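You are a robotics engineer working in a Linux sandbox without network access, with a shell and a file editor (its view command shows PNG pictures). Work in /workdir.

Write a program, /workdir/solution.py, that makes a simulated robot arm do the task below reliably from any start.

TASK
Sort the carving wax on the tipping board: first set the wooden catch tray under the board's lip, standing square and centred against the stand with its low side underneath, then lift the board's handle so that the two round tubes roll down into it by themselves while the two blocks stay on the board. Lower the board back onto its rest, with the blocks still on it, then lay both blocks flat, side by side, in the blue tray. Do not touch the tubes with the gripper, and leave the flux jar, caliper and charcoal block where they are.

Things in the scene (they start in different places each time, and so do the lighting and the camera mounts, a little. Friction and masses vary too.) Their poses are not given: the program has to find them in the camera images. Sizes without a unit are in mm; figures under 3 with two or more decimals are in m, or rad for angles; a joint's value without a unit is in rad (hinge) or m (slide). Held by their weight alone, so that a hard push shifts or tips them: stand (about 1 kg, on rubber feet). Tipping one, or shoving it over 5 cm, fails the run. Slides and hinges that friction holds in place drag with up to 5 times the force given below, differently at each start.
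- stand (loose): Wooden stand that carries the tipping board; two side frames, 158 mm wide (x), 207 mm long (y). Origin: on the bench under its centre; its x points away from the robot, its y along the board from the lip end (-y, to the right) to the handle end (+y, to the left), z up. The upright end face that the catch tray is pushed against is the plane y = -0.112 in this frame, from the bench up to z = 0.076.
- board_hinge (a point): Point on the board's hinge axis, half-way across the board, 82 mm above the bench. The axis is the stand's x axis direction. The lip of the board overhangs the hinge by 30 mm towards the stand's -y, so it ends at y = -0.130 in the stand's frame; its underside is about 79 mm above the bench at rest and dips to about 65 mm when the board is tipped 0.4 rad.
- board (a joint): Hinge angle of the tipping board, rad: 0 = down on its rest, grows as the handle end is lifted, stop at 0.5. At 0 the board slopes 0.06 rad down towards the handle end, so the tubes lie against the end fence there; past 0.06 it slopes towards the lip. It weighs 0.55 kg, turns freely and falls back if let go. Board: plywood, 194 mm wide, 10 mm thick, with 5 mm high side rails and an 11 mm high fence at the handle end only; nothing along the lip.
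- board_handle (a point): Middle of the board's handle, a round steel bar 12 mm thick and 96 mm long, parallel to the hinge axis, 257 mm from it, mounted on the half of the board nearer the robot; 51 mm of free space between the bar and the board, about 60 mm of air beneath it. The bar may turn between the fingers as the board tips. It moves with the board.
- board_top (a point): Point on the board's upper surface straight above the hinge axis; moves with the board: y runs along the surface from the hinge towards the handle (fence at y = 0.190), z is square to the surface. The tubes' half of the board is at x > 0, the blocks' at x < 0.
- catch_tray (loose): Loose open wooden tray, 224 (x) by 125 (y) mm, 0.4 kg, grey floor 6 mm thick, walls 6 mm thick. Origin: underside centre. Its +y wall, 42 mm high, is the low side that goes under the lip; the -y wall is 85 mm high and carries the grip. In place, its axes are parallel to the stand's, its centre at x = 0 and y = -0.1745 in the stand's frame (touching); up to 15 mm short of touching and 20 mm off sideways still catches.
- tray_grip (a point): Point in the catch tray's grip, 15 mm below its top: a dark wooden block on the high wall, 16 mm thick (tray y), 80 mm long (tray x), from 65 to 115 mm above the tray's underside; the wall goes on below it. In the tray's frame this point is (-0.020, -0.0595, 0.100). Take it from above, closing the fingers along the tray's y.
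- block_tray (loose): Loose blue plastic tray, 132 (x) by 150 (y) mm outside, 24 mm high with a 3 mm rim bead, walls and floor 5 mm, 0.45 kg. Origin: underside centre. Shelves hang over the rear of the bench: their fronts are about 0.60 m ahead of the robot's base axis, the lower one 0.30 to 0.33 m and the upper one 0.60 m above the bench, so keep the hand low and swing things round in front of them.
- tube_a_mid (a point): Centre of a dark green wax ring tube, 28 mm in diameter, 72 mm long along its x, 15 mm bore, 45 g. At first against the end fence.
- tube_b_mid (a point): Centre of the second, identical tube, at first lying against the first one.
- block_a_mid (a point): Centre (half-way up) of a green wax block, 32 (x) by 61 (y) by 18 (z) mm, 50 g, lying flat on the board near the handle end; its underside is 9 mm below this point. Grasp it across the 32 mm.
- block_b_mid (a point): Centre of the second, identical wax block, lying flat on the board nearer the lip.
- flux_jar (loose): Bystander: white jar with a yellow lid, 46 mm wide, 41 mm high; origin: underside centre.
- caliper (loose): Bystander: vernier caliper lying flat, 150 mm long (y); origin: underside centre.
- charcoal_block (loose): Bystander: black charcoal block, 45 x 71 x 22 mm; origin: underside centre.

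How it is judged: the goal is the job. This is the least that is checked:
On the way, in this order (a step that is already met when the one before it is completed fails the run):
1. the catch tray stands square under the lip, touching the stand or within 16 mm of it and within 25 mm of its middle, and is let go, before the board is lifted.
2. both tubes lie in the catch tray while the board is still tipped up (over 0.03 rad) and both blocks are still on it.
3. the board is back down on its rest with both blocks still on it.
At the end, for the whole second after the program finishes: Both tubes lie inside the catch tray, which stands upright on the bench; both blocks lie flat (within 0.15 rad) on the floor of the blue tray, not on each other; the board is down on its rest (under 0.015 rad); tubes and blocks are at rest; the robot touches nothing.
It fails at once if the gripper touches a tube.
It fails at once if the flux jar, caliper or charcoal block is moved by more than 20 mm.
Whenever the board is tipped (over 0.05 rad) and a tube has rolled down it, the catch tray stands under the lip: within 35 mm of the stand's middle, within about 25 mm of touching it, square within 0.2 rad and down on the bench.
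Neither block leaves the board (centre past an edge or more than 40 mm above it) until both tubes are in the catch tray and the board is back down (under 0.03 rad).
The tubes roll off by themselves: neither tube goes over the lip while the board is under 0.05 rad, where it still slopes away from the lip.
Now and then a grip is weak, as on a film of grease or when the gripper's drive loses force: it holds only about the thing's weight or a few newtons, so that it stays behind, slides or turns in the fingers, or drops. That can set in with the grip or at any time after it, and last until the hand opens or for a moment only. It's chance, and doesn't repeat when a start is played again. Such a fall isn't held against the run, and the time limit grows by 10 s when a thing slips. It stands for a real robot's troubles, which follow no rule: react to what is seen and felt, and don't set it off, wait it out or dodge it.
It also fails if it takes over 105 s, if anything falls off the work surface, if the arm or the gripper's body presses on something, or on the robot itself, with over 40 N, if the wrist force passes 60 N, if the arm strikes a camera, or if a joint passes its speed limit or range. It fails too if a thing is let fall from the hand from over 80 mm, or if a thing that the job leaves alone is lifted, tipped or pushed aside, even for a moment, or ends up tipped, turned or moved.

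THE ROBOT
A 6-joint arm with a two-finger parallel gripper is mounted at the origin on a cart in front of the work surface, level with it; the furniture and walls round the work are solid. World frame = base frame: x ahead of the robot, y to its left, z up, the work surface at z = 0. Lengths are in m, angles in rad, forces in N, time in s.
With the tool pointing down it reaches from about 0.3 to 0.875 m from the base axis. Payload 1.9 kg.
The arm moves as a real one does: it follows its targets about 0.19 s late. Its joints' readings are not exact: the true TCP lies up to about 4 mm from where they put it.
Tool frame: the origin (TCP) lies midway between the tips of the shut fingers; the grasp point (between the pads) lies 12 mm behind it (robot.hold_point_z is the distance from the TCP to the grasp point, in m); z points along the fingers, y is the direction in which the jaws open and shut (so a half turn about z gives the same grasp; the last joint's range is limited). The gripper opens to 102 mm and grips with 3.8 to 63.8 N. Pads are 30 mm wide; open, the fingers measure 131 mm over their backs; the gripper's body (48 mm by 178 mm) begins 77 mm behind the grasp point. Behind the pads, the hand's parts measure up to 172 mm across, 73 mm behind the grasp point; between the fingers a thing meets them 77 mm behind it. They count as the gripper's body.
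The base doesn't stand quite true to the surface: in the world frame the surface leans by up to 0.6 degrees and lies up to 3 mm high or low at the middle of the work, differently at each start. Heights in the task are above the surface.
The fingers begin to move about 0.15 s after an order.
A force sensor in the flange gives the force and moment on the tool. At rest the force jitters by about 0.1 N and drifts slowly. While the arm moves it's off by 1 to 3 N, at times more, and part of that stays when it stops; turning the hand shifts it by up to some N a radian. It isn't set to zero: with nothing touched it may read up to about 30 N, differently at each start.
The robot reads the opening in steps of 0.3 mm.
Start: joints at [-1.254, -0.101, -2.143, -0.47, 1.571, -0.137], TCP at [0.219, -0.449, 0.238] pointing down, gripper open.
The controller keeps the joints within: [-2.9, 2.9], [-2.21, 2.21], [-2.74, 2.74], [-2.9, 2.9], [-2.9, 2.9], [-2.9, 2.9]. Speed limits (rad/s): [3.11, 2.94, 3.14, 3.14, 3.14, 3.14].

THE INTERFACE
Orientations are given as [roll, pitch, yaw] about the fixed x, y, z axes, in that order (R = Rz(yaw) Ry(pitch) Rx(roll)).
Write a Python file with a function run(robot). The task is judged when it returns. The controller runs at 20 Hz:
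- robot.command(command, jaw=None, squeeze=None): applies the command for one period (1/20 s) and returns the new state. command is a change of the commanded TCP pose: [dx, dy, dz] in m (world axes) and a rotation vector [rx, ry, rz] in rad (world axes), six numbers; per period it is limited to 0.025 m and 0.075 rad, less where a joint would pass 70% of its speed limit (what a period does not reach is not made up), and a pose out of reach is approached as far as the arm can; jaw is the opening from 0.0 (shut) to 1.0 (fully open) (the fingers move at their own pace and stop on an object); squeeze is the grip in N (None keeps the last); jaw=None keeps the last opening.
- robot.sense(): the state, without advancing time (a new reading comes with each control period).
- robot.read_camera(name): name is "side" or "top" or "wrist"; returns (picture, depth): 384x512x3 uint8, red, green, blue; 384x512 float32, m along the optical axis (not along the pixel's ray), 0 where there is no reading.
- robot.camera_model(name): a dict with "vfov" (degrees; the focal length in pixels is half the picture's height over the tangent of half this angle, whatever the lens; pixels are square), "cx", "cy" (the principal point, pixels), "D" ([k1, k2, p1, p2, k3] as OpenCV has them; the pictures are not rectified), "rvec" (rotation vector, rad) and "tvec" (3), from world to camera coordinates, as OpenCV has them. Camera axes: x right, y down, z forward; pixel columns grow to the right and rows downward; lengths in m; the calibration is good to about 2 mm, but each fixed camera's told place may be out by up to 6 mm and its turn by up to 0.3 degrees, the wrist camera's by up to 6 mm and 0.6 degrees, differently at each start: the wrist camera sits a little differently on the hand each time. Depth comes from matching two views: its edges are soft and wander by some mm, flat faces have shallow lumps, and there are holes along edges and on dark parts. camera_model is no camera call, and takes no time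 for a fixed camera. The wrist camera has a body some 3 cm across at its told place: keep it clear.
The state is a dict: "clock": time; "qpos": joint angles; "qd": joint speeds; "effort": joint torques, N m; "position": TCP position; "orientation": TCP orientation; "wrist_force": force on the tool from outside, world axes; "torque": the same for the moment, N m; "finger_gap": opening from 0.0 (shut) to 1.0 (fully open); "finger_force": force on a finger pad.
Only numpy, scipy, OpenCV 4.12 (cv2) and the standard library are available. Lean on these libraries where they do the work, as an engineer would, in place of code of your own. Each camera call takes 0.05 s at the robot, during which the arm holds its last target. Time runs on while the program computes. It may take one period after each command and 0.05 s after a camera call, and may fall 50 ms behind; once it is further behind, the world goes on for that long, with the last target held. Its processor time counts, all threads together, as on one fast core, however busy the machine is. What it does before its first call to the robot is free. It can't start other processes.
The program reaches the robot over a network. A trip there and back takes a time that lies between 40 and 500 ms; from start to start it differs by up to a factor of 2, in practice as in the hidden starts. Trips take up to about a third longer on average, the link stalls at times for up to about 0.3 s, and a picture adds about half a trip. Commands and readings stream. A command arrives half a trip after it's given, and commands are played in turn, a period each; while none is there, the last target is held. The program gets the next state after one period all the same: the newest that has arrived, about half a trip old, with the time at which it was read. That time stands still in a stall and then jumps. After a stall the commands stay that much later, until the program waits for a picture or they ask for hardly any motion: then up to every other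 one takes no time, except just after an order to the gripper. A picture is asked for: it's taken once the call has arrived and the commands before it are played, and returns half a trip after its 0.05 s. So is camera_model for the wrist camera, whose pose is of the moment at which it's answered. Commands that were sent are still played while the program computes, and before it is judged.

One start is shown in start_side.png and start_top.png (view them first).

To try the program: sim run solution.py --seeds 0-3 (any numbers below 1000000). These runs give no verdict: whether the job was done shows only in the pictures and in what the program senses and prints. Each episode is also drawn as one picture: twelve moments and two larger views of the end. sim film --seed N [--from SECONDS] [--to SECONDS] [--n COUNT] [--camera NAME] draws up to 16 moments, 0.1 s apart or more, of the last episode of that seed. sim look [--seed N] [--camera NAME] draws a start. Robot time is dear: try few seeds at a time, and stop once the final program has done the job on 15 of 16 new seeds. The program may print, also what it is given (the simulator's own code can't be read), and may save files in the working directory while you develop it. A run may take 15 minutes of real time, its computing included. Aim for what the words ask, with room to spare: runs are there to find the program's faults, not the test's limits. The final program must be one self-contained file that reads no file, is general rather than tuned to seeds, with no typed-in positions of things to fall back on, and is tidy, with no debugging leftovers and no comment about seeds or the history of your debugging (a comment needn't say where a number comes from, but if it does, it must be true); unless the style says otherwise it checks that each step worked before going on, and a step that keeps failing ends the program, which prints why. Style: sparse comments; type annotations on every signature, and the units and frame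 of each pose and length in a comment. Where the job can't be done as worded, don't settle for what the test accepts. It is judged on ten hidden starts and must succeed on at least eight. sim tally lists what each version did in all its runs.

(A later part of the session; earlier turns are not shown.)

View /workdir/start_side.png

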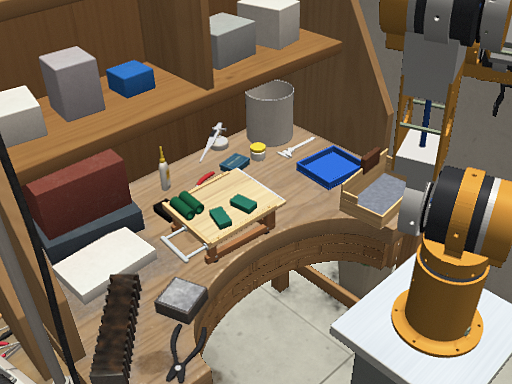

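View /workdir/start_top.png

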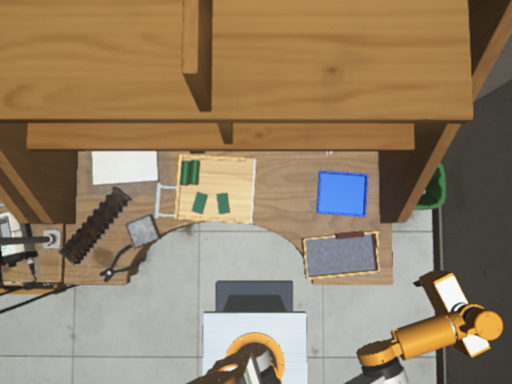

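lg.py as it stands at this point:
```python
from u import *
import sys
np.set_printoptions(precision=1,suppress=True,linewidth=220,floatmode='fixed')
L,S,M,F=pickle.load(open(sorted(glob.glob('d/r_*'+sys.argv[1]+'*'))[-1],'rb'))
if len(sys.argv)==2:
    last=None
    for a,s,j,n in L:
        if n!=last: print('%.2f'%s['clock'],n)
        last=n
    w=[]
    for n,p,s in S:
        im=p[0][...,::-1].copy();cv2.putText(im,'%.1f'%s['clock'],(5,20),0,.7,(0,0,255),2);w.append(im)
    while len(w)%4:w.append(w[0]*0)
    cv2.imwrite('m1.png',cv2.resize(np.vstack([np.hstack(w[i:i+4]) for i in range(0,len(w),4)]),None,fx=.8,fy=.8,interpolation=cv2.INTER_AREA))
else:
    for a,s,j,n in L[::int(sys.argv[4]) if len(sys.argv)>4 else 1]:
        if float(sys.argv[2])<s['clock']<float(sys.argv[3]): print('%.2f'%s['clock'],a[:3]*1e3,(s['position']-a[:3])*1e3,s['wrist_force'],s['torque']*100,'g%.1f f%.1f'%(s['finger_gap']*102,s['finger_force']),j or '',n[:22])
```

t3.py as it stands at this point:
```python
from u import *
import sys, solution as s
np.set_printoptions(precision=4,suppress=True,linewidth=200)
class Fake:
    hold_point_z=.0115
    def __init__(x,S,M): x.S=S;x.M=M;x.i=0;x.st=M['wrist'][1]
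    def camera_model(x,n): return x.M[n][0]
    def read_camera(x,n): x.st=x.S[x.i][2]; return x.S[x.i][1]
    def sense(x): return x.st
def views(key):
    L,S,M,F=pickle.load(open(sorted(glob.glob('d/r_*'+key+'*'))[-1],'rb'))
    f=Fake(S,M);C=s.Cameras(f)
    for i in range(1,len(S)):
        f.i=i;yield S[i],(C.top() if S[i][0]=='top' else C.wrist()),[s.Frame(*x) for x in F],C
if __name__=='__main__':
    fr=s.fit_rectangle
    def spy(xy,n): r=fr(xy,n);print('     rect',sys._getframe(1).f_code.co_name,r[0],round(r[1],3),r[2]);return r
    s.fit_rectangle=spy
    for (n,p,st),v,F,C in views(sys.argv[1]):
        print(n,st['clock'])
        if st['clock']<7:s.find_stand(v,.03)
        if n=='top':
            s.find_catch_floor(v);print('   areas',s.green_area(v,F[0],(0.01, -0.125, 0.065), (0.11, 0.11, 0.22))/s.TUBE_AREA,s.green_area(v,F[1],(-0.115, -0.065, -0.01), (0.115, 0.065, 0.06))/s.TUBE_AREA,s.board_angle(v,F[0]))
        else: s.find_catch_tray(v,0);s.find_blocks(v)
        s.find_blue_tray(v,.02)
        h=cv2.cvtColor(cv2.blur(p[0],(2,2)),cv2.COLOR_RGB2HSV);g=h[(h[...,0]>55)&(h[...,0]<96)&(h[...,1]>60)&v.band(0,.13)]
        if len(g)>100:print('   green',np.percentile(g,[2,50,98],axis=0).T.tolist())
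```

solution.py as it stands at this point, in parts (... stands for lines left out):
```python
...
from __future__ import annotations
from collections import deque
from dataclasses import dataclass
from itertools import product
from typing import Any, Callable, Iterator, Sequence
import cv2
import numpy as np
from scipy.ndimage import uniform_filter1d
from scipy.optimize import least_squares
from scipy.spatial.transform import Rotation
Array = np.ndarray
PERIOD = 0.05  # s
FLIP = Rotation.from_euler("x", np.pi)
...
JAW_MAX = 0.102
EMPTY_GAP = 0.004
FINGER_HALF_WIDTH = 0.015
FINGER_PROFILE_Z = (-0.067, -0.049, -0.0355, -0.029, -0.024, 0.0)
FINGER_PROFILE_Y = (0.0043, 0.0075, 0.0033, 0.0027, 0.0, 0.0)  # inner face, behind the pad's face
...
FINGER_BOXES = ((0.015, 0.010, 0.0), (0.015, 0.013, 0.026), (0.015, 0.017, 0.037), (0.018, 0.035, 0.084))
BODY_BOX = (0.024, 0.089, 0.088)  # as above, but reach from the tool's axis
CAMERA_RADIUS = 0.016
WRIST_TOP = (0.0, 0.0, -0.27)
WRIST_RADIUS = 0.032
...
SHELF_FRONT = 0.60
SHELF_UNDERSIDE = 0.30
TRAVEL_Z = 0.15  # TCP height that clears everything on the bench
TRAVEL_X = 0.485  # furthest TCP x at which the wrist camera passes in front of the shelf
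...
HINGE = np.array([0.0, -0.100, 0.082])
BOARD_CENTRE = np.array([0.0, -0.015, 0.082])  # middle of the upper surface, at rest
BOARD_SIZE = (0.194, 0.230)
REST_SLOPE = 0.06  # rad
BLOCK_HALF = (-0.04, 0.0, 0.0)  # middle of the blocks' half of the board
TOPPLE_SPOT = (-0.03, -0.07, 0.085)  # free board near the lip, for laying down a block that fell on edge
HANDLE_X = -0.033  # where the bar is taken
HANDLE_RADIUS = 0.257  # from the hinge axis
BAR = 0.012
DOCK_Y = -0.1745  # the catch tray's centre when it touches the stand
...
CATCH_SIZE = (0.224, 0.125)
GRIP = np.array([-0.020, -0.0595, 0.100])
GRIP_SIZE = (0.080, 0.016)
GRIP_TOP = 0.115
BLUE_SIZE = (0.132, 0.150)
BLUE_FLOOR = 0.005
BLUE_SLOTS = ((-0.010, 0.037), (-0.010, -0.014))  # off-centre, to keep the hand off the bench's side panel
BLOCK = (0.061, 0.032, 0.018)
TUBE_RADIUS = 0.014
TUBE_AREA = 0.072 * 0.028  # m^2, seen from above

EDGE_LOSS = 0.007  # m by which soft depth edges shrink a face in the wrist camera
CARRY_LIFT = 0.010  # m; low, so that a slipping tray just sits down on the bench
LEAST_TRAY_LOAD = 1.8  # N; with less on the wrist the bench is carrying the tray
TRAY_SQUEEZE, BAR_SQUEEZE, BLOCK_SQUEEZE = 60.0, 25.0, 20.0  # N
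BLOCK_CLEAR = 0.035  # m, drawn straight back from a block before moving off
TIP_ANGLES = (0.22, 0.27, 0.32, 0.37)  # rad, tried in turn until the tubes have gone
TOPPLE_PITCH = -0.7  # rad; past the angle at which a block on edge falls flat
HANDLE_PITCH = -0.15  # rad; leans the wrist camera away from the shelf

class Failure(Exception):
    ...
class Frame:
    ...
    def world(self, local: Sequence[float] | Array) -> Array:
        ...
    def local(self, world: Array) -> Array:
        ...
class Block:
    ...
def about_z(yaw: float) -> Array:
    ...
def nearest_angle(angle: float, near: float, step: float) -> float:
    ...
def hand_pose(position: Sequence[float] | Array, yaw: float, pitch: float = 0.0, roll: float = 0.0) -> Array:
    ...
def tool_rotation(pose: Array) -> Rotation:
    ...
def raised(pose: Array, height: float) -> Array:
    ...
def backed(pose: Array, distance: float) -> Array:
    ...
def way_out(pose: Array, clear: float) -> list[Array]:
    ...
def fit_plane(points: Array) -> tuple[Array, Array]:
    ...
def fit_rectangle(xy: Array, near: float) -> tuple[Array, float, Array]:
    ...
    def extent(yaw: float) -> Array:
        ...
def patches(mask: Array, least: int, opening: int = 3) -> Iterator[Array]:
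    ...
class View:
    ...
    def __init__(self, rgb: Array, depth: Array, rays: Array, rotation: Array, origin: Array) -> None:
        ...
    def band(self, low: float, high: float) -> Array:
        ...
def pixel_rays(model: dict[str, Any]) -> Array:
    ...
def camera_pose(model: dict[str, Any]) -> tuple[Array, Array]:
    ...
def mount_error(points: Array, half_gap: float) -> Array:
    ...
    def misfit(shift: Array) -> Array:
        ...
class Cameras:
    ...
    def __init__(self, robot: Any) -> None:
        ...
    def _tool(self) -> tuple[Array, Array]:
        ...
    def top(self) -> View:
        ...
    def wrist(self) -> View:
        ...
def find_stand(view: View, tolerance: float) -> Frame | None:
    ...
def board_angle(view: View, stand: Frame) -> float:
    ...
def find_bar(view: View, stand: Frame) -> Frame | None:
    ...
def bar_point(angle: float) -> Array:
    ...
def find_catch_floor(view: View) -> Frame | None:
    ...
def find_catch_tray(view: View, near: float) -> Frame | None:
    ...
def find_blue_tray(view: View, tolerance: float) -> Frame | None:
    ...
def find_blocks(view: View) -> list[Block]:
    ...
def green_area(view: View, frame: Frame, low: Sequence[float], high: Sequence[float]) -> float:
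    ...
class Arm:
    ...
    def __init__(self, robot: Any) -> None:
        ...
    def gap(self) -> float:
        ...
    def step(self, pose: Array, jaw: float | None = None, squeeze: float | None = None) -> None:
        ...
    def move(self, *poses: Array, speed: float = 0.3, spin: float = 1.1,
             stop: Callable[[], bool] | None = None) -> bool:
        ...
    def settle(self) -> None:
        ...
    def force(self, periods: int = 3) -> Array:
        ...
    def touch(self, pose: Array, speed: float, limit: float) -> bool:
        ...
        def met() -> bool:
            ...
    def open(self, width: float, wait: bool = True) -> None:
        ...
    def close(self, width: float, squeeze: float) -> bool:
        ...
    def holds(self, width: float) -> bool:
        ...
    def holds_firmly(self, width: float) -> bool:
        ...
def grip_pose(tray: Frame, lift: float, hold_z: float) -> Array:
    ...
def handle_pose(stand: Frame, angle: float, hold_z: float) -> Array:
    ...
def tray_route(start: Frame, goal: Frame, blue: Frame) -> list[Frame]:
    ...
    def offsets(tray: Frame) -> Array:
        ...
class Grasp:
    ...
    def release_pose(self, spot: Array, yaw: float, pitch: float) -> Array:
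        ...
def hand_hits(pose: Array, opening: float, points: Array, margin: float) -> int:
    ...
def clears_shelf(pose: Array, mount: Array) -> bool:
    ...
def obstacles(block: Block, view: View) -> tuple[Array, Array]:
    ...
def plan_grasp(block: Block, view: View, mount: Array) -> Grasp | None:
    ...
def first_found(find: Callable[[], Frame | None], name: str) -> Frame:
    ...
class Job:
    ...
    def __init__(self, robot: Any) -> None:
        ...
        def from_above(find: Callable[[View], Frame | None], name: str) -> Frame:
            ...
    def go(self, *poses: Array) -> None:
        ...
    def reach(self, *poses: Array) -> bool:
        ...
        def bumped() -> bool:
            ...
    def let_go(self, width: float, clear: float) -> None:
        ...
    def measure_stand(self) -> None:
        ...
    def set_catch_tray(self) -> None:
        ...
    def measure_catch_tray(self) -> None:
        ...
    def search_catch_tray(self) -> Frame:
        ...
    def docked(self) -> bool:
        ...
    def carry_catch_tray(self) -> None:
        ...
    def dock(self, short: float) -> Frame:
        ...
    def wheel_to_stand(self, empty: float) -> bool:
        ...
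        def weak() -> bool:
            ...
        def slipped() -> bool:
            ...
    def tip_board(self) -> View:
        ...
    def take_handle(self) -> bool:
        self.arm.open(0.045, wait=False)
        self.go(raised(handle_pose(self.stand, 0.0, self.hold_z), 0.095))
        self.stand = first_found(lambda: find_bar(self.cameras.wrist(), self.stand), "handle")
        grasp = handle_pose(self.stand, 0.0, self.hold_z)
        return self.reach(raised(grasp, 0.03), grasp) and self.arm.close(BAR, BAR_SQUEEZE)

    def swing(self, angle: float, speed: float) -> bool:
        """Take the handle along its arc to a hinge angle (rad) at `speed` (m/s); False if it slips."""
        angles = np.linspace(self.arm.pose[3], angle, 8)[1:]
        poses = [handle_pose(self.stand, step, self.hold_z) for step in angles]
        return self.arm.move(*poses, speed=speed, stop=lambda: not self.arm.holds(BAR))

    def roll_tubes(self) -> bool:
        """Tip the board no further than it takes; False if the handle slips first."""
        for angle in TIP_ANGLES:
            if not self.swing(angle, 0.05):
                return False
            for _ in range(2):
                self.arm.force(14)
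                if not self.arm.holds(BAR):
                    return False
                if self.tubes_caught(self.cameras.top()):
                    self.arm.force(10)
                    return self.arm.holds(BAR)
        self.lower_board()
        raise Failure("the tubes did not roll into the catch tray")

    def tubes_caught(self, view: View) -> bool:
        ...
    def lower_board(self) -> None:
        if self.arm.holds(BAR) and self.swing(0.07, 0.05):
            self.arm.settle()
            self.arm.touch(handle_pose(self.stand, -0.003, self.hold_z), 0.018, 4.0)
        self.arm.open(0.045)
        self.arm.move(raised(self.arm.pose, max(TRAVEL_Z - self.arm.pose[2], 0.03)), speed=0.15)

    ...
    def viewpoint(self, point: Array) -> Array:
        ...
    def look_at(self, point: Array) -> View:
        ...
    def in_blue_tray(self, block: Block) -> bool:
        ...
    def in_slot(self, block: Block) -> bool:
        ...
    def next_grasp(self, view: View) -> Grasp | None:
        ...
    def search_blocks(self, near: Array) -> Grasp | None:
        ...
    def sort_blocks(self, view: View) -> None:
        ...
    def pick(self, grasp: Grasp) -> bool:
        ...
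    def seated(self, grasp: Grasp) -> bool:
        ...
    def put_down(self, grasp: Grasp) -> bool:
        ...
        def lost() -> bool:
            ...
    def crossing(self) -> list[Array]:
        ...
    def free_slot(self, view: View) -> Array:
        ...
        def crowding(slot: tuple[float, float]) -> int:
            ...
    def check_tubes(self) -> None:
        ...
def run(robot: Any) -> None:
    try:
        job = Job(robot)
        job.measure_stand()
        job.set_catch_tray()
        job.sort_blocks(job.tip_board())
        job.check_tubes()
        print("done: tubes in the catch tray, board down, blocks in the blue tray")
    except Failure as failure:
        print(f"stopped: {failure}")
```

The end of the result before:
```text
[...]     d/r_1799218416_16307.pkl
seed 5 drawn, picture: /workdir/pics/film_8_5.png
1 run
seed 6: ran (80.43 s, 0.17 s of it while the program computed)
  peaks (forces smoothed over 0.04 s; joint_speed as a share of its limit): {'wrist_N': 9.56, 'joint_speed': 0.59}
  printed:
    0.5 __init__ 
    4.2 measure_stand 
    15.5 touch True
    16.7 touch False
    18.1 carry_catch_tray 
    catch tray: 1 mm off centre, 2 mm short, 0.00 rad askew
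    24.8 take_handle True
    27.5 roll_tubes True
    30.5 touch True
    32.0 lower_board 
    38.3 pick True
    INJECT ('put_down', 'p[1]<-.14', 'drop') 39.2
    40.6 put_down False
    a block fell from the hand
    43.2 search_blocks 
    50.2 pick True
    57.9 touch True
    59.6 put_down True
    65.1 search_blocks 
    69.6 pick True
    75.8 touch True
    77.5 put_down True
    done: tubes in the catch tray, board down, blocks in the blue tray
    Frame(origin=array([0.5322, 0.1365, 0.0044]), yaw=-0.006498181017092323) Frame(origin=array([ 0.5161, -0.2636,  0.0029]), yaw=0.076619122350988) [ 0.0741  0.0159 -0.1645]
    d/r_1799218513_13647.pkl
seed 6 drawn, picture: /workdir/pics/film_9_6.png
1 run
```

```bash
cd /workdir; python3 lg.py 13647 >/dev/null; cp m1.png m2.png; python3 lg.py 16307 >/dev/null;  cp m1.png m3.png; python3 -c "
import cv2,numpy as np
cv2.imwrite('m2.png',np.vstack([cv2.imread('m2.png')[614:1228],cv2.imread('m3.png')[614:1228]]))"
```

View /workdir/m2.png

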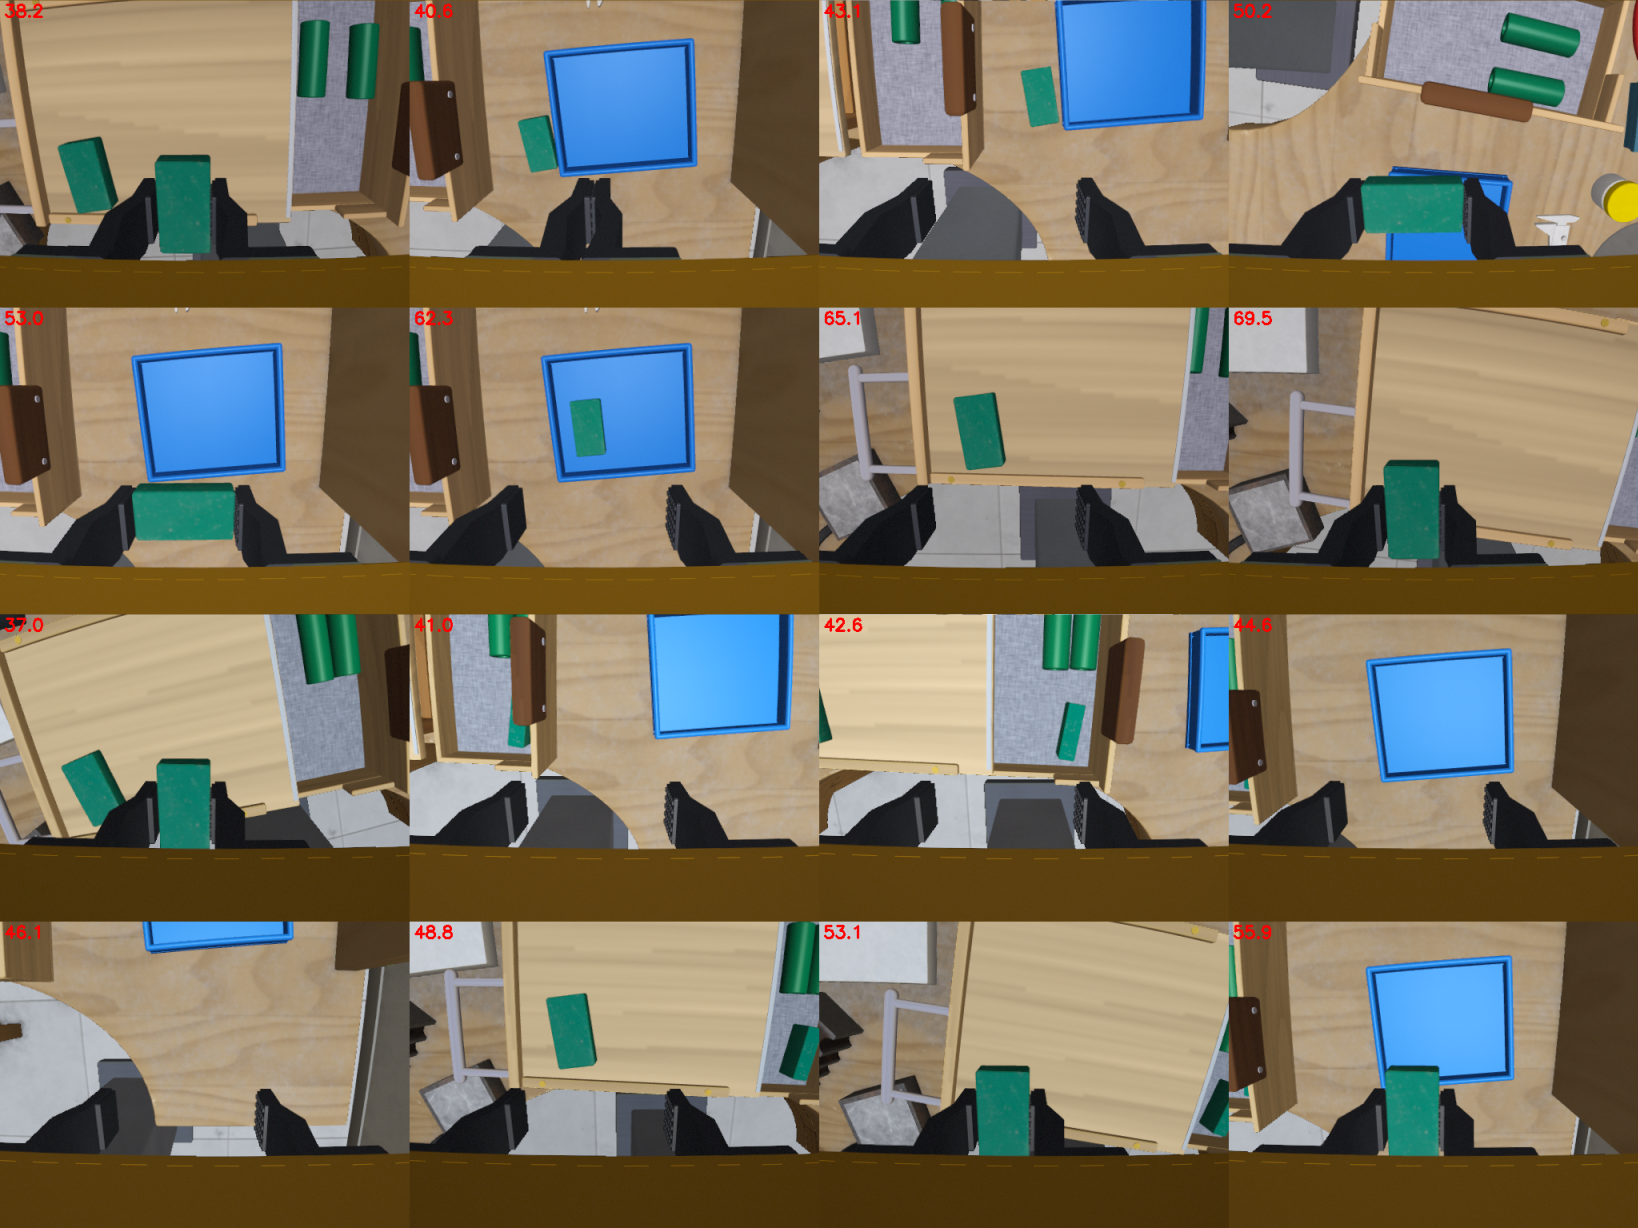

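```bash
cd /workdir; python3 - <<'E'
from t3 import *
ls=s.least_squares
def spy(f,*a,**k): r=ls(f,*a,**k);print('  inner',len(r.fun),np.median(abs(r.fun)).round(5),'face',end=' ');return r
s.least_squares=spy
md=np.median
for key in '13266 12937 14640 16307 13647'.split():
    L,S,M,F=pickle.load(open(sorted(glob.glob('d/r_*'+key+'*'))[-1],'rb'))
    np.median=lambda x:(print(len(x),end=' '),md(x))[1]
    s.Cameras(Fake(S,M));np.median=md
    e=np.mean([st['wrist_force'][2] for a,st,j,n in L if n.startswith('force<carry')])
    w=np.mean([st['wrist_force'][2] for a,st,j,n in L if n.startswith('force<wheel')])
    z=e-np.array([st['wrist_force'][2] for a,st,j,n in L if n.startswith('move<wheel')][10:]);m=np.convolve(z,np.ones(6)/6,'valid')
    print(key,'weight %.2f moving min %.2f max %.2f'%(e-w,m.min(),m.max()))
s=open('solution.py').read()
def rep(a,b):
    global s
    assert s.count(a)==1,(s.count(a),a)
    s=s.replace(a,b)
rep('''    def swing(self, angle: float, speed: float) -> bool:
        """Take the handle along its arc to a hinge angle (rad) at `speed` (m/s); False if it slips."""
        angles = np.linspace(self.arm.pose[3], angle, 8)[1:]
        poses = [handle_pose(self.stand, step, self.hold_z) for step in angles]
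        return self.arm.move(*poses, speed=speed, stop=lambda: not self.arm.holds(BAR))
''','''    def swing(self, angle: float) -> bool:
        """Take the handle along its arc to a hinge angle (rad); False if it slips."""
        arm = self.arm

        def slipped() -> bool:
            # Once the tubes may be rolling, even a weak grip is better kept than given up.
            return not (arm.holds(BAR) if arm.pose[3] > 0.1 else arm.holds_firmly(BAR))

        poses = [handle_pose(self.stand, step, self.hold_z) for step in np.linspace(arm.pose[3], angle, 8)[1:]]
        return arm.move(*poses, speed=0.05, stop=slipped)
''')
rep("self.swing(angle, 0.05)","self.swing(angle)")
rep('''        if self.arm.holds(BAR) and self.swing(0.07, 0.05):
            self.arm.settle()
            self.arm.touch(''','''        """Bring the board down onto its rest if it is still held, then let go and rise."""
        if self.arm.holds(BAR) and self.arm.pose[3] > 0.07:
            self.swing(0.07)
        self.arm.settle()
        if self.arm.holds(BAR):
            self.arm.touch(''')
open('solution.py','w').write(s)
E
python3 mkdev.py; python3 - <<'E'
s=open('/workdir/dev.py').read()
s=s.replace('''        job.set_catch_tray()
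        job.sort_blocks(job.tip_board())
''','''        job.catch=job.dock(0)
        v=job.look_at(job.stand.world(BLOCK_HALF)); b=min(find_blocks(v),key=lambda b:b.top[1])
        ac=b.axes[:,0]*np.sign(b.axes[0,0]); n=b.axes[:,2]
        R=Rotation.from_matrix(np.column_stack([np.cross(ac,n),ac,n]))*Rotation.from_euler('y',.25)
        g=Grasp(b,np.append(b.top-.009*n,R.as_euler('xyz')),.061,.075,0.)
        job.pick(g); p=g.release_pose(job.stand.world(TOPPLE_SPOT),job.stand.yaw-np.pi/2,-1.05)
        job.go(*way_out(p,.035)[::-1],raised(p,.003)); print(job.arm.state['qpos']); job.let_go(.07,.035)
        g=job.search_blocks(job.stand.origin); print(g)
        job.pick(g); job.put_down(g)
        print(job.search_blocks(job.stand.origin))
        return
''')
open('/workdir/inj.py','w').write(s)
E
sim run inj.py --seeds 7
```

```text
3639   inner 3639 0.00036 face 816 13266 weight 4.90 moving min 3.81 max 5.23
3730   inner 3730 0.00035 face 778 12937 weight 4.35 moving min 3.31 max 4.75
3455   inner 3455 0.00035 face 844 14640 weight 4.08 moving min 3.01 max 4.41
3381   inner 3381 0.00038 face 837 16307 weight 5.35 moving min 3.61 max 5.17
3876   inner 3876 0.00037 face 697 13647 weight 4.78 moving min 4.19 max 5.66
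seed 7: ran (35.18 s, 0.15 s of it while the program computed)
  peaks (forces smoothed over 0.04 s; joint_speed as a share of its limit): {'wrist_N': 7.66, 'joint_speed': 0.39}
  printed:
    0.5 __init__ 
    4.2 measure_stand 
    11.0 pick True
    [ 0.42794111  0.46475602 -1.85858527 -0.09099747  0.68072997  2.35821271]
    18.1 search_blocks 
    Grasp(block=Block(top=array([0.49944589, 0.10505502, 0.12027222]), axes=array([[ 0.99971464,  0.02385102, -0.00133084],
           [-0.02374999,  0.99837266,  0.0518457 ],
           [ 0.00256525, -0.0517993 ,  0.99865422]]), size=(0.061, 0.018, 0.032)), pose=array([ 0.49946319,  0.10438102,  0.10728972, -0.0025687 ,  0.05182249,
            1.54691097]), width=0.061, opening=0.08299999999999999, lean=0.0)
    23.5 pick True
    29.5 touch True
    31.1 put_down True
    33.8 search_blocks 
    Grasp(block=Block(top=array([0.50043252, 0.11402869, 0.10548342]), axes=array([[ 0.99954229,  0.03003092, -0.00365412],
           [-0.02979493,  0.99814581,  0.05307731],
           [ 0.0052413 , -0.05294414,  0.99858372]]), size=(0.061, 0.032, 0.018)), pose=array([ 0.49448277,  0.11351745,  0.09247039, -0.05296963, -0.00524133,
           -0.02979975]), width=0.032, opening=0.054, lean=0.0)
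    Frame(origin=array([0.5321, 0.1672, 0.0037]), yaw=-0.0341533126821012) Frame(origin=array([ 0.5001, -0.2656,  0.002 ]), yaw=0.07418109267572645) [ 0.074   0.0194 -0.1677]
    d/r_1799218647_16715.pkl
seed 7 drawn, picture: /workdir/pics/film_10_7.png
1 run
```

```bash
cd /workdir; sed -i 's/^LEAST_TRAY_LOAD = 1.8/LEAST_TRAY_LOAD = 1.5/' solution.py; sed -n 1,80p solution.py; echo ...; sed -n '/- motion/,$p' solution.py; awk 'length>120{print FILENAME": "FNR}' solution.py
```

```text
"""Sort the carving wax: set the catch tray, tip the tubes into it, lay the blocks in the blue tray.

Lengths are in m, angles in rad, forces in N and times in s; all in the world frame unless noted.
A hand pose is [x, y, z, roll, pitch, yaw] of the TCP, with roll = pitch = 0 pointing straight down.
"""
from __future__ import annotations

from collections import deque
from dataclasses import dataclass
from itertools import product
from typing import Any, Callable, Iterator, Sequence

import cv2
import numpy as np
from scipy.ndimage import uniform_filter1d
from scipy.optimize import least_squares
from scipy.spatial.transform import Rotation

Array = np.ndarray

PERIOD = 0.05  # s
FLIP = Rotation.from_euler("x", np.pi)

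# Hand, m, tool frame.
JAW_MAX = 0.102
EMPTY_GAP = 0.004
FINGER_HALF_WIDTH = 0.015
FINGER_PROFILE_Z = (-0.067, -0.049, -0.0355, -0.029, -0.024, 0.0)
FINGER_PROFILE_Y = (0.0043, 0.0075, 0.0033, 0.0027, 0.0, 0.0)  # inner face, behind the pad's face
# Boxes round a finger: half width (x), reach beyond the pad's face (y), start behind the TCP.
FINGER_BOXES = ((0.015, 0.010, 0.0), (0.015, 0.013, 0.026), (0.015, 0.017, 0.037), (0.018, 0.035, 0.084))
BODY_BOX = (0.024, 0.089, 0.088)  # as above, but reach from the tool's axis
CAMERA_RADIUS = 0.016
WRIST_TOP = (0.0, 0.0, -0.27)
WRIST_RADIUS = 0.032

# Room, m, world frame.
SHELF_FRONT = 0.60
SHELF_UNDERSIDE = 0.30
TRAVEL_Z = 0.15  # TCP height that clears everything on the bench
TRAVEL_X = 0.485  # furthest TCP x at which the wrist camera passes in front of the shelf

# Stand and board, m, stand frame.
HINGE = np.array([0.0, -0.100, 0.082])
BOARD_CENTRE = np.array([0.0, -0.015, 0.082])  # middle of the upper surface, at rest
BOARD_SIZE = (0.194, 0.230)
REST_SLOPE = 0.06  # rad
BLOCK_HALF = (-0.04, 0.0, 0.0)  # middle of the blocks' half of the board
TOPPLE_SPOT = (-0.03, -0.07, 0.085)  # free board near the lip, for laying down a block that fell on edge
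HANDLE_X = -0.033  # where the bar is taken
HANDLE_RADIUS = 0.257  # from the hinge axis
BAR = 0.012
DOCK_Y = -0.1745  # the catch tray's centre when it touches the stand

# Trays and blocks, m, each in its own frame.
CATCH_SIZE = (0.224, 0.125)
GRIP = np.array([-0.020, -0.0595, 0.100])
GRIP_SIZE = (0.080, 0.016)
GRIP_TOP = 0.115
BLUE_SIZE = (0.132, 0.150)
BLUE_FLOOR = 0.005
BLUE_SLOTS = ((-0.010, 0.037), (-0.010, -0.014))  # off-centre, to keep the hand off the bench's side panel
BLOCK = (0.061, 0.032, 0.018)
TUBE_RADIUS = 0.014
TUBE_AREA = 0.072 * 0.028  # m^2, seen from above

EDGE_LOSS = 0.007  # m by which soft depth edges shrink a face in the wrist camera
CARRY_LIFT = 0.010  # m; low, so that a slipping tray just sits down on the bench
LEAST_TRAY_LOAD = 1.5  # N; with less on the wrist the bench is carrying the tray
TRAY_SQUEEZE, BAR_SQUEEZE, BLOCK_SQUEEZE = 60.0, 25.0, 20.0  # N
BLOCK_CLEAR = 0.035  # m, drawn straight back from a block before moving off
TIP_ANGLES = (0.22, 0.27, 0.32, 0.37)  # rad, tried in turn until the tubes have gone
TOPPLE_PITCH = -0.7  # rad; past the angle at which a block on edge falls flat
HANDLE_PITCH = -0.15  # rad; leans the wrist camera away from the shelf


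class Failure(Exception):
    """A step that cannot be completed."""


...
# ---------------------------------------------------------------- motion


class Arm:
    """Streams smooth paths to the robot and keeps track of the commanded hand pose."""

    def __init__(self, robot: Any) -> None:
        self.robot = robot
        self.state = robot.sense()
        rotation = Rotation.from_euler("xyz", self.state["orientation"]) * FLIP.inv()
        self.pose = np.append(self.state["position"], rotation.as_euler("xyz"))
        self.squeeze = 0.0  # N

    @property
    def gap(self) -> float:
        return self.state["finger_gap"] * JAW_MAX  # m

    def step(self, pose: Array, jaw: float | None = None, squeeze: float | None = None) -> None:
        turn = (tool_rotation(pose) * tool_rotation(self.pose).inv()).as_rotvec()
        self.state = self.robot.command(np.append(pose[:3] - self.pose[:3], turn), jaw=jaw, squeeze=squeeze)
        self.pose = pose.copy()

    def move(self, *poses: Array, speed: float = 0.3, spin: float = 1.1,
             stop: Callable[[], bool] | None = None) -> bool:
        """Pass through the poses at `speed` (m/s) and `spin` (rad/s); False if `stop` cut it short."""
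        knots = np.array([self.pose, *poses])
        legs = np.diff(knots, axis=0)
        spans = np.maximum(np.linalg.norm(legs[:, :3], axis=1) / speed, np.linalg.norm(legs[:, 3:], axis=1) / spin)
        times = np.append(0.0, np.cumsum(spans + 1e-6))
        blend = 7 if speed > 0.1 else 3  # periods
        ticks = np.arange(1 - blend // 2, np.ceil(times[-1] / PERIOD) + blend // 2 + 1) * PERIOD
        path = np.column_stack([np.interp(ticks, times, column) for column in knots.T])
        path = uniform_filter1d(np.vstack([knots[0], path]), blend, axis=0, mode="nearest")[1:]
        for pose in path:
            self.step(pose)
            if stop is not None and stop():
                return False
        return True

    def settle(self) -> None:
        """Wait until the arm has arrived, or has stopped against something."""
        for count in range(40):
            self.step(self.pose)
            slow = np.abs(self.state["qd"]).max() < 0.025
            off = np.linalg.norm(self.state["position"] - self.pose[:3])
            if slow and count >= 3 and off < (0.0015 if count < 16 else 0.006):
                return

    def force(self, periods: int = 3) -> Array:
        """The wrist force (N, world axes), averaged while holding still."""
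        readings = []
        for _ in range(periods):
            self.step(self.pose)
            readings.append(self.state["wrist_force"])
        return np.mean(readings, axis=0)

    def touch(self, pose: Array, speed: float, limit: float) -> bool:
        """Creep from rest to `pose`; True if a force over `limit` (N) was met, and the hand stays there."""
        direction = (pose[:3] - self.pose[:3]) / np.linalg.norm(pose[:3] - self.pose[:3])
        free = self.force()

        def met() -> bool:
            return bool((free - self.state["wrist_force"]) @ direction > limit)

        if self.move(pose, speed=speed, stop=met):
            for _ in range(14):
                self.step(pose)
                if met() or (pose[:3] - self.state["position"]) @ direction < 0.0012:
                    break
        if not met():
            return False
        back = self.pose.copy()
        back[:3] += direction * min((self.state["position"] - back[:3]) @ direction, 0.0)
        self.move(back, speed=0.08)
        return True

    def open(self, width: float, wait: bool = True) -> None:
        """Open the fingers to `width` (m)."""
        self.step(self.pose, jaw=min(width / JAW_MAX, 1.0))
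        for _ in range(30 if wait else 0):
            self.step(self.pose)
            if abs(self.gap - width) < 0.0015:
                return

    def close(self, width: float, squeeze: float) -> bool:
        """Grip with `squeeze` (N); True if the fingers stop on something `width` (m) thick."""
        self.squeeze = squeeze
        self.step(self.pose, jaw=0.0, squeeze=squeeze)
        steady = 0
        for _ in range(36):
            before = self.state
            self.step(self.pose)
            if self.state["clock"] > before["clock"]:
                stopped = abs(self.state["finger_gap"] - before["finger_gap"]) < 0.004
                steady = steady + 1 if stopped and (self.state["finger_force"] > 0.5 or self.gap < 0.003) else 0
            if steady >= 3:
                break
        return self.holds(width)

    def holds(self, width: float) -> bool:
        return abs(self.gap - width) < 0.004

    def holds_firmly(self, width: float) -> bool:
        return self.holds(width) and self.state["finger_force"] > 0.4 * self.squeeze


# ---------------------------------------------------------------- planning


def grip_pose(tray: Frame, lift: float, hold_z: float) -> Array:
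    """The hand pose that holds the catch tray's grip, with the tray `lift` (m) above `tray`."""
    return hand_pose(tray.world(GRIP) + [0, 0, lift - hold_z], tray.yaw)


def handle_pose(stand: Frame, angle: float, hold_z: float) -> Array:
    """The hand pose that holds the bar at a hinge angle (rad), turned with the board."""
    turn = Rotation.from_euler("ZXY", [stand.yaw, angle, HANDLE_PITCH])
    return np.append(stand.world(bar_point(angle)) - turn.apply([0, 0, hold_z + 0.002]), turn.as_euler("xyz"))


def tray_route(start: Frame, goal: Frame, blue: Frame) -> list[Frame]:
    """Tray frames that wheel round the blue tray, close enough to stay over the bench beside the cut-out."""
    corners = blue.world([[sx * BLUE_SIZE[0] / 2, sy * BLUE_SIZE[1] / 2, 0] for sx in (-1, 1) for sy in (-1, 1)])
    pivot = corners[1]

    def offsets(tray: Frame) -> Array:
        """How far (m, tray axes) the tray's centre is past the pivot, and from the nearest corner."""
        return -np.array([tray.local(pivot)[0], tray.local(corners)[:, 1].max()])

    turn = goal.yaw - start.yaw
    if abs(turn) < 0.25:
        return [goal]
    route = []
    for share in np.linspace(0, 1, int(abs(turn) / 0.1) + 2)[1:-1]:
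        yaw = start.yaw + share * turn
        along, away = (1 - share) * offsets(start) + share * offsets(goal)
        hug = np.clip(min(share, 1 - share) * abs(turn) / 0.5, 0, 1)
        away += hug * (CATCH_SIZE[1] / 2 + 0.014 - away)
        origin = Frame(pivot, yaw).world([along, away + Frame(pivot, yaw).local(corners)[:, 1].max(), 0])
        origin[2] = start.origin[2] + share * (goal.origin[2] - start.origin[2])
        route.append(Frame(origin, yaw))
    return route + [goal]


@dataclass
class Grasp:
    """A hand pose on a block, with the widths (m) of the block and of the opened fingers."""

    block: Block
    pose: Array
    width: float
    opening: float
    lean: float  # rad, the hand's pitch from the block's normal

    def release_pose(self, spot: Array, yaw: float, pitch: float) -> Array:
        """The hand pose at which the block, centred over `spot` (m), just touches that level."""
        signs = np.array(list(product((-0.5, 0.5), (-0.5, 0.5), (-1.0, 0.0))))
        corners = self.block.top + (signs * self.block.size) @ self.block.axes.T - self.pose[:3]
        turned = (tool_rotation(hand_pose(spot, yaw, pitch)) * tool_rotation(self.pose).inv()).apply(corners)
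        return hand_pose(spot - [*turned[:, :2].mean(axis=0), turned[:, 2].min()], yaw, pitch)


def hand_hits(pose: Array, opening: float, points: Array, margin: float) -> int:
    """How many points (m) come within `margin` (m) of the hand on its way in to `pose`."""
    local = (points - pose[:3]) @ tool_rotation(pose).as_matrix()
    x, y, behind = np.abs(local[:, 0]), np.abs(local[:, 1]), -local[:, 2]
    hit = (x < BODY_BOX[0] + margin) & (y < BODY_BOX[1] + margin) & (behind > BODY_BOX[2] - margin)
    for half_width, reach, start in FINGER_BOXES:
        beside = np.abs(y - (opening + reach) / 2) < reach / 2 + margin
        hit |= (x < half_width + margin) & beside & (behind > start - 0.001)
    return int(hit.sum())


def clears_shelf(pose: Array, mount: Array) -> bool:
    """Whether the wrist, and the camera at `mount` (m, tool frame), stay clear of the lower shelf."""
    parts = pose[:3] + tool_rotation(pose).apply([mount, WRIST_TOP]) + [[CAMERA_RADIUS], [WRIST_RADIUS]]
    return bool(np.all((parts[:, 0] < SHELF_FRONT - 0.012) | (parts[:, 2] < SHELF_UNDERSIDE - 0.015)))


def obstacles(block: Block, view: View) -> tuple[Array, Array]:
    """Points (m) round a block that the hand must miss: all of them, and those that are other wax."""
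    near = view.valid & (np.abs(view.points[..., :2] - block.top[:2]).max(axis=2) < 0.15)
    points, wax = view.points[near][::2], view.green[near][::2]
    local = (points - block.top) @ block.axes
    own = np.all(np.abs(local[:, :2]) < np.array(block.size[:2]) / 2 + 0.004, axis=1) & (local[:, 2] < 0.004)
    other = ~own & (local[:, 2] > -0.015)
    # Walls are mostly seen edge-on, so whatever is high is taken to go on down to the block's level.
    feet = points[other & (local[:, 2] > 0.015)][::3]
    feet[:, 2] = block.top[2]
    return np.vstack([points[other], feet]), points[other & wax]


def plan_grasp(block: Block, view: View, mount: Array) -> Grasp | None:
    """The plainest grasp that keeps clear of the scene, and well clear of other wax. `mount`: m, tool frame."""
    points, wax = obstacles(block, view)
    # A block that is not lying flat is taken so that pitching the hand lays it down.
    closing = (1, 0) if block.size[2] == BLOCK[2] else (0,)
    entries = ((0.013, 0.0), (0.009, 0.0), (0.009, -0.3))  # depth under the top face (m), lean (rad)
    shifts = (0.0, -0.006, -0.013, 0.013, -0.02, 0.02)  # m, along the tool's x
    spares = (0.022, 0.014, 0.008)  # m of opening beyond the block's width
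    for margin, (depth, lean), axis, spare, shift, sign in product((0.002, 0.0), entries, closing, spares, shifts, (1, -1)):
        across, normal = block.axes[:, axis], block.axes[:, 2]
        ahead = np.cross(across, normal)
        flip = sign if ahead[0] + 0.3 * ahead[1] > 0 else -sign
        turn = Rotation.from_matrix(np.column_stack([flip * ahead, flip * across, normal]))
        position = block.top - depth * normal + shift * flip * ahead
        pose = np.append(position, (turn * Rotation.from_euler("y", lean)).as_euler("xyz"))
        opening = block.size[axis] + spare
        if abs(pose[5]) > 2.0 or abs(shift) > block.size[1 - axis] / 2 + 0.005:
            continue
        if not clears_shelf(backed(pose, BLOCK_CLEAR), mount):
            continue
        if hand_hits(pose, opening, points, margin) < 6 and hand_hits(pose, opening, wax, 0.005) < 3:
            return Grasp(block, pose, block.size[axis], opening, lean)
    return None


# ---------------------------------------------------------------- the job


def first_found(find: Callable[[], Frame | None], name: str) -> Frame:
    for _ in range(3):
        frame = find()
        if frame is not None:
            return frame
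    raise Failure(f"cannot see the {name}")


class Job:
    """The steps of the task, with the latest known frames of the stand and the two trays."""

    def __init__(self, robot: Any) -> None:
        self.arm = Arm(robot)
        self.cameras = Cameras(robot)
        self.hold_z: float = robot.hold_point_z  # m
        overview = self.cameras.top()

        def from_above(find: Callable[[View], Frame | None], name: str) -> Frame:
            return find(overview) or first_found(lambda: find(self.cameras.top()), name)

        self.stand = from_above(lambda view: find_stand(view, 0.035), "board")
        self.catch = from_above(find_catch_floor, "catch tray")
        self.blue = from_above(lambda view: find_blue_tray(view, 0.025), "blue tray")

    def go(self, *poses: Array) -> None:
< truncated lines 327-342 >
...d()

    def let_go(self, width: float, clear: float) -> None:
        """Open to `width` (m), draw back by `clear` (m) and rise to travel height."""
        self.arm.open(width)
        self.arm.move(*way_out(self.arm.pose, clear), speed=0.15)

    def measure_stand(self) -> None:
        over_tray = hand_pose([*self.catch.origin[:2] + [0.03, 0.0], 0.22], -0.5)
        self.go(over_tray, hand_pose(self.stand.world([-0.075, -0.005, 0.21]), self.stand.yaw, -0.3))
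        self.stand = first_found(lambda: find_stand(self.cameras.wrist(), 0.012), "board from close by")

    # Catch tray

    def set_catch_tray(self) -> None:
        self.measure_catch_tray()
        for _ in range(6):
            self.carry_catch_tray()
            self.measure_catch_tray()
            if self.docked():
                return
        raise Failure("the catch tray could not be set against the stand")

    def measure_catch_tray(self) -> None:
        self.arm.open(0.08, wait=False)
        above = way_out(grip_pose(self.catch, 0.0, self.hold_z), 0.0)[-1]
        self.go(raised(above, 0.02))
        view = self.cameras.wrist()
        self.blue = find_blue_tray(view, 0.006) or self.blue
        self.catch = find_catch_tray(view, self.catch.yaw) or self.search_catch_tray()

    def search_catch_tray(self) -> Frame:
        """Find a tray that was left behind: from the top camera, then from close by."""
        self.go(hand_pose(self.stand.world([-0.12, 0.10, 0.18]), 0.0))
        rough = first_found(lambda: find_catch_floor(self.cameras.top()), "catch tray")
        self.go(raised(way_out(grip_pose(rough, 0.0, self.hold_z), 0.0)[-1], 0.02))
        return first_found(lambda: find_catch_tray(self.cameras.wrist(), rough.yaw), "catch tray's grip")

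    def docked(self) -> bool:
        x, y, _ = self.stand.local(self.catch.origin)
        skew = self.catch.yaw - self.stand.yaw
        print(f"catch tray: {x * 1000:.0f} mm off centre, {(DOCK_Y - y) * 1000:.0f} mm short, {skew:.2f} rad askew")
        return abs(x) < 0.010 and abs(DOCK_Y - y) < 0.007 and abs(skew) < 0.05

    def carry_catch_tray(self) -> None:
        """One attempt at moving the tray to the stand. It ends with the hand open, above the tray."""
        arm, grasp = self.arm, grip_pose(self.catch, 0.0, self.hold_z)
        arm.open(0.05, wait=False)
        if self.reach(*way_out(grasp, 0.005)[:0:-1], grasp):
            empty = arm.force()[2]
            if arm.close(GRIP_SIZE[1], TRAY_SQUEEZE) and self.wheel_to_stand(empty):
                arm.touch(grip_pose(self.dock(-0.003), 0.006, self.hold_z), 0.007, 2.0)
                arm.touch(raised(arm.pose, -0.0065), 0.012, 3.0)
            else:
                print("the grip on the catch tray was weak")
                arm.settle()
                if arm.holds(GRIP_SIZE[1]) and arm.pose[2] > grasp[2] + 0.003:
                    arm.touch(raised(arm.pose, grasp[2] + 0.001 - arm.pose[2]), 0.012, 3.0)
            self.catch = Frame(arm.pose[:3] - about_z(arm.pose[5]) @ GRIP + [0, 0, self.hold_z], arm.pose[5])
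        self.let_go(0.05, 0.005)

    def dock(self, short: float) -> Frame:
        """The catch tray's frame when it stands square and centred, `short` (m) of touching the stand."""
        return Frame(self.stand.world([0.0, DOCK_Y - short, 0.0]), self.stand.yaw)

    def wheel_to_stand(self, empty: float) -> bool:
        """Carry the gripped tray almost to the stand; False if it slips. `empty`: unloaded wrist force z (N)."""
        arm = self.arm
        loads: deque[float] = deque(maxlen=6)  # N

        def weak() -> bool:
            return not arm.holds_firmly(GRIP_SIZE[1])

        def slipped() -> bool:
            loads.append(empty - arm.state["wrist_force"][2])
            return weak() or (len(loads) == loads.maxlen and np.mean(loads) < LEAST_TRAY_LOAD)

        if not arm.move(raised(arm.pose, CARRY_LIFT), speed=0.04, stop=weak):
            return False
        arm.settle()
        route = [grip_pose(tray, CARRY_LIFT, self.hold_z) for tray in tray_route(self.catch, self.dock(0.02), self.blue)]
        if empty - arm.force(2)[2] < LEAST_TRAY_LOAD or not arm.move(*route, speed=0.12, spin=0.6, stop=slipped):
            return False
        if not arm.move(grip_pose(self.dock(0.005), 0.006, self.hold_z), speed=0.04, stop=slipped):
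            return False
        arm.settle()
        return not slipped()

    # Board

    def tip_board(self) -> View:
        """Roll the tubes off and lower the board. Returns a wrist picture of the blocks on it."""
        for _ in range(5):
            rolled = self.take_handle() and self.roll_tubes()
            self.lower_board()
            if not rolled:
                print("the grip on the handle was weak")
                continue
            view = self.look_at(self.stand.world(BLOCK_HALF))
            if not abs(board_angle(view, self.stand)) < 0.02:
                raise Failure("the board is not back on its rest")
            wax = green_area(view, self.stand, (-0.1, -0.13, 0.07), (0.1, 0.1, 0.13)) / (BLOCK[0] * BLOCK[1])
            if wax < 1.4:
                raise Failure("a block has left the board")
            if wax < 2.7:
                return view
            print("a tube is still on the board")
        raise Failure("the tubes could not be tipped off the board")

    def take_handle(self) -> bool:
        self.arm.open(0.045, wait=False)
        self.go(raised(handle_pose(self.stand, 0.0, self.hold_z), 0.095))
        self.stand = first_found(lambda: find_bar(self.cameras.wrist(), self.stand), "handle")
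        grasp = handle_pose(self.stand, 0.0, self.hold_z)
        return self.reach(raised(grasp, 0.03), grasp) and self.arm.close(BAR, BAR_SQUEEZE)

    def swing(self, angle: float) -> bool:
        """Take the handle along its arc to a hinge angle (rad); False if it slips."""
        arm = self.arm

        def slipped() -> bool:
            # Once the tubes may be rolling, even a weak grip is better kept than given up.
            return not (arm.holds(BAR) if arm.pose[3] > 0.1 else arm.holds_firmly(BAR))

        poses = [handle_pose(self.stand, step, self.hold_z) for step in np.linspace(arm.pose[3], angle, 8)[1:]]
        return arm.move(*poses, speed=0.05, stop=slipped)

    def roll_tubes(self) -> bool:
        """Tip the board no further than it takes; False if the handle slips first."""
        for angle in TIP_ANGLES:
            if not self.swing(angle):
                return False
            for _ in range(2):
                self.arm.force(14)
                if not self.arm.holds(BAR):
                    return False
                if self.tubes_caught(self.cameras.top()):
                    self.arm.force(10)
                    return self.arm.holds(BAR)
        self.lower_board()
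        raise Failure("the tubes did not roll into the catch tray")

    def tubes_caught(self, view: View) -> bool:
        on_board = green_area(view, self.stand, (0.01, -0.125, 0.065), (0.11, 0.11, 0.22))
        in_tray = green_area(view, self.catch, (-0.115, -0.065, -0.01), (0.115, 0.065, 0.06))
        return on_board < 0.3 * TUBE_AREA and in_tray > 0.7 * TUBE_AREA

    def lower_board(self) -> None:
        """Bring the board down onto its rest if it is still held, then let go and rise."""
        if self.arm.holds(BAR) and self.arm.pose[3] > 0.07:
            self.swing(0.07)
        self.arm.settle()
        if self.arm.holds(BAR):
            self.arm.touch(handle_pose(self.stand, -0.003, self.hold_z), 0.018, 4.0)
        self.arm.open(0.045)
        self.arm.move(raised(self.arm.pose, max(TRAVEL_Z - self.arm.pose[2], 0.03)), speed=0.15)

    # Blocks

    def viewpoint(self, point: Array) -> Array:
        """The hand pose from which `point` (m) is seen just ahead of the fingers."""
        return hand_pose([min(point[0] - 0.045, TRAVEL_X), max(point[1], self.blue.origin[1]) + 0.017, 0.16], 0.0)

    def look_at(self, point: Array) -> View:
        self.arm.open(0.09, wait=False)
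        self.go(self.viewpoint(point))
        return self.cameras.wrist()

    def in_blue_tray(self, block: Block) -> bool:
        x, y, z = self.blue.local(block.top)
        inside = abs(x) < BLUE_SIZE[0] / 2 and abs(y) < BLUE_SIZE[1] / 2
        return inside and abs(z - BLUE_FLOOR - BLOCK[2]) < 0.006 and block.axes[2, 2] > np.cos(0.1)

    def in_slot(self, block: Block) -> bool:
        off = np.abs(self.blue.local(block.top)[:2] - BLUE_SLOTS)
        aligned = abs(block.axes[:, 0] @ about_z(self.blue.yaw)[:, 0]) > np.cos(0.25)
        return self.in_blue_tray(block) and aligned and bool(np.any(np.all(off < [0.025, 0.010], axis=1)))

    def next_grasp(self, view: View) -> Grasp | None:
        """A grasp on a block that is still to be laid, the one furthest to the right first."""
        for block in sorted(find_blocks(view), key=lambda found: found.top[1]):
            grasp = None if self.in_slot(block) else plan_grasp(block, view, self.cameras.mount)
            if grasp is not None:
                return grasp
        return None

    def search_blocks(self, near: Array) -> Grasp | None:
        """Look along the bench, starting closest to `near` (m), for a block that is still to be laid."""
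        places = [self.stand.world(BLOCK_HALF), self.catch.world([-0.05, 0.015, 0.0]), self.blue.origin,
                  self.blue.world([-0.04, 0.11, 0.0]), self.blue.world([-0.15, 0.0, 0.0])]
        for place in sorted(places, key=lambda point: np.linalg.norm(point[:2] - near[:2])):
            grasp = self.next_grasp(self.look_at(place))
            if grasp is not None:
                return grasp
        return None

    def sort_blocks(self, view: View) -> None:
        """Lay both blocks in the blue tray, starting from a wrist picture of the board."""
        board = self.stand.world(BLOCK_HALF)
        grasp = self.next_grasp(view) or self.search_blocks(board)
        for _ in range(9):
            if grasp is None:
                break
            if not self.pick(grasp):
                print("the grip on a block was weak")
                grasp = self.search_blocks(grasp.block.top)
            elif not self.put_down(grasp):
                print("a block fell from the hand")
                fell = self.arm.state["position"] + [0.0, 0.05, 0.0]
                self.let_go(grasp.opening, 0.0)
                grasp = self.search_blocks(fell)
            elif grasp.block.size[2] != BLOCK[2]:
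                grasp = self.search_blocks(board)
            else:
                view = self.look_at(self.blue.origin)
                if sum(self.in_slot(block) for block in find_blocks(view)) == 2:
                    return
                grasp = self.next_grasp(view) or self.search_blocks(board)
        if sum(self.in_blue_tray(block) for block in find_blocks(self.look_at(self.blue.origin))) < 2:
            raise Failure("the blocks could not both be laid in the blue tray")

    def pick(self, grasp: Grasp) -> bool:
        """Lift a block to travel height. If the grip is weak, put the block back and come up empty."""
        arm, out = self.arm, way_out(grasp.pose, BLOCK_CLEAR)
        arm.open(grasp.opening, wait=False)
        if self.reach(*out[::-1], grasp.pose) and arm.close(grasp.width, BLOCK_SQUEEZE):
            lifted = arm.move(*out, speed=0.12, stop=lambda: not arm.holds_firmly(grasp.width))
            arm.settle()
            if lifted and self.seated(grasp):
                return True
            if arm.gap > EMPTY_GAP:
                arm.move(arm.pose, *(pose for pose in out[::-1] if pose[2] < arm.pose[2]), speed=0.1)
                arm.touch(raised(grasp.pose, -0.001), 0.025, 2.0)
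        arm.open(grasp.opening)
        arm.move(*(pose for pose in out[:-1] if pose[2] > arm.pose[2]), out[-1], speed=0.15)
        return False

    def seated(self, grasp: Grasp) -> bool:
        """Whether the block still sits in the fingers the way it was taken."""
        view = self.cameras.wrist()
        self.arm.force(1)
        if view.held.sum() < 200 or not self.arm.holds_firmly(grasp.width):
            return False
        back = tool_rotation(grasp.pose) * tool_rotation(self.arm.pose).inv()
        points = grasp.pose[:3] + back.apply(view.points[view.held] - self.arm.state["position"])
        return bool(np.mean(np.abs((points - grasp.block.top) @ grasp.block.axes[:, 2]) < 0.005) > 0.4)

    def put_down(self, grasp: Grasp) -> bool:
        """Lay the held block in the blue tray, or topple it on the board if it is not flat; False if lost."""
        arm = self.arm

        def lost() -> bool:
            return arm.gap < EMPTY_GAP

        if grasp.block.size[2] == BLOCK[2]:
            if not arm.move(*self.crossing(), self.viewpoint(self.blue.origin), stop=lost):
                return False
            arm.settle()
            view = self.cameras.wrist()
            self.blue = find_blue_tray(view, 0.008) or self.blue
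            # Gripped by its ends, the block is turned so that any lean is away from the side panel.
            turn = 0.0 if grasp.width == BLOCK[1] else -np.pi / 2 if grasp.lean else np.pi / 2
            pose = grasp.release_pose(self.free_slot(view), self.blue.yaw + turn, grasp.lean)
        else:
            pose = grasp.release_pose(self.stand.world(TOPPLE_SPOT), self.stand.yaw - np.pi / 2, grasp.lean + TOPPLE_PITCH)
        if lost() or not arm.move(*way_out(pose, BLOCK_CLEAR)[::-1], raised(pose, 0.014), speed=0.15, stop=lost):
            return False
        arm.settle()
        arm.touch(raised(pose, -0.0005), 0.018, 2.0)
        self.let_go(max(arm.gap, grasp.width) + 0.006, BLOCK_CLEAR)
        return True

    def crossing(self) -> list[Array]:
        """The pose over the catch tray, if it is on the way, from which a falling block misses the tubes and the end wall."""
        x, y, _ = self.catch.world([-0.048, -0.03, 0.0])
        return [hand_pose([min(x, TRAVEL_X), y, TRAVEL_Z + 0.005], 0.0)] if self.arm.pose[1] > y + 0.08 else []

    def free_slot(self, view: View) -> Array:
        """The place (m) on the blue tray's floor with the least wax round it."""
        def crowding(slot: tuple[float, float]) -> int:
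            x, y = slot
            return round(1e4 * green_area(view, self.blue, (x - 0.035, y - 0.026, 0.0), (x + 0.035, y + 0.026, 0.04)))

        return self.blue.world([*min(BLUE_SLOTS, key=crowding), BLUE_FLOOR])

    def check_tubes(self) -> None:
        if not self.tubes_caught(self.cameras.top()):
            raise Failure("the tubes are no longer seen in the catch tray")


def run(robot: Any) -> None:
    try:
        job = Job(robot)
        job.measure_stand()
        job.set_catch_tray()
        job.sort_blocks(job.tip_board())
        job.check_tubes()
        print("done: tubes in the catch tray, board down, blocks in the blue tray")
    except Failure as failure:
        print(f"stopped: {failure}")
solution.py: 602
solution.py: 742
solution.py: 926
solution.py: 935
```

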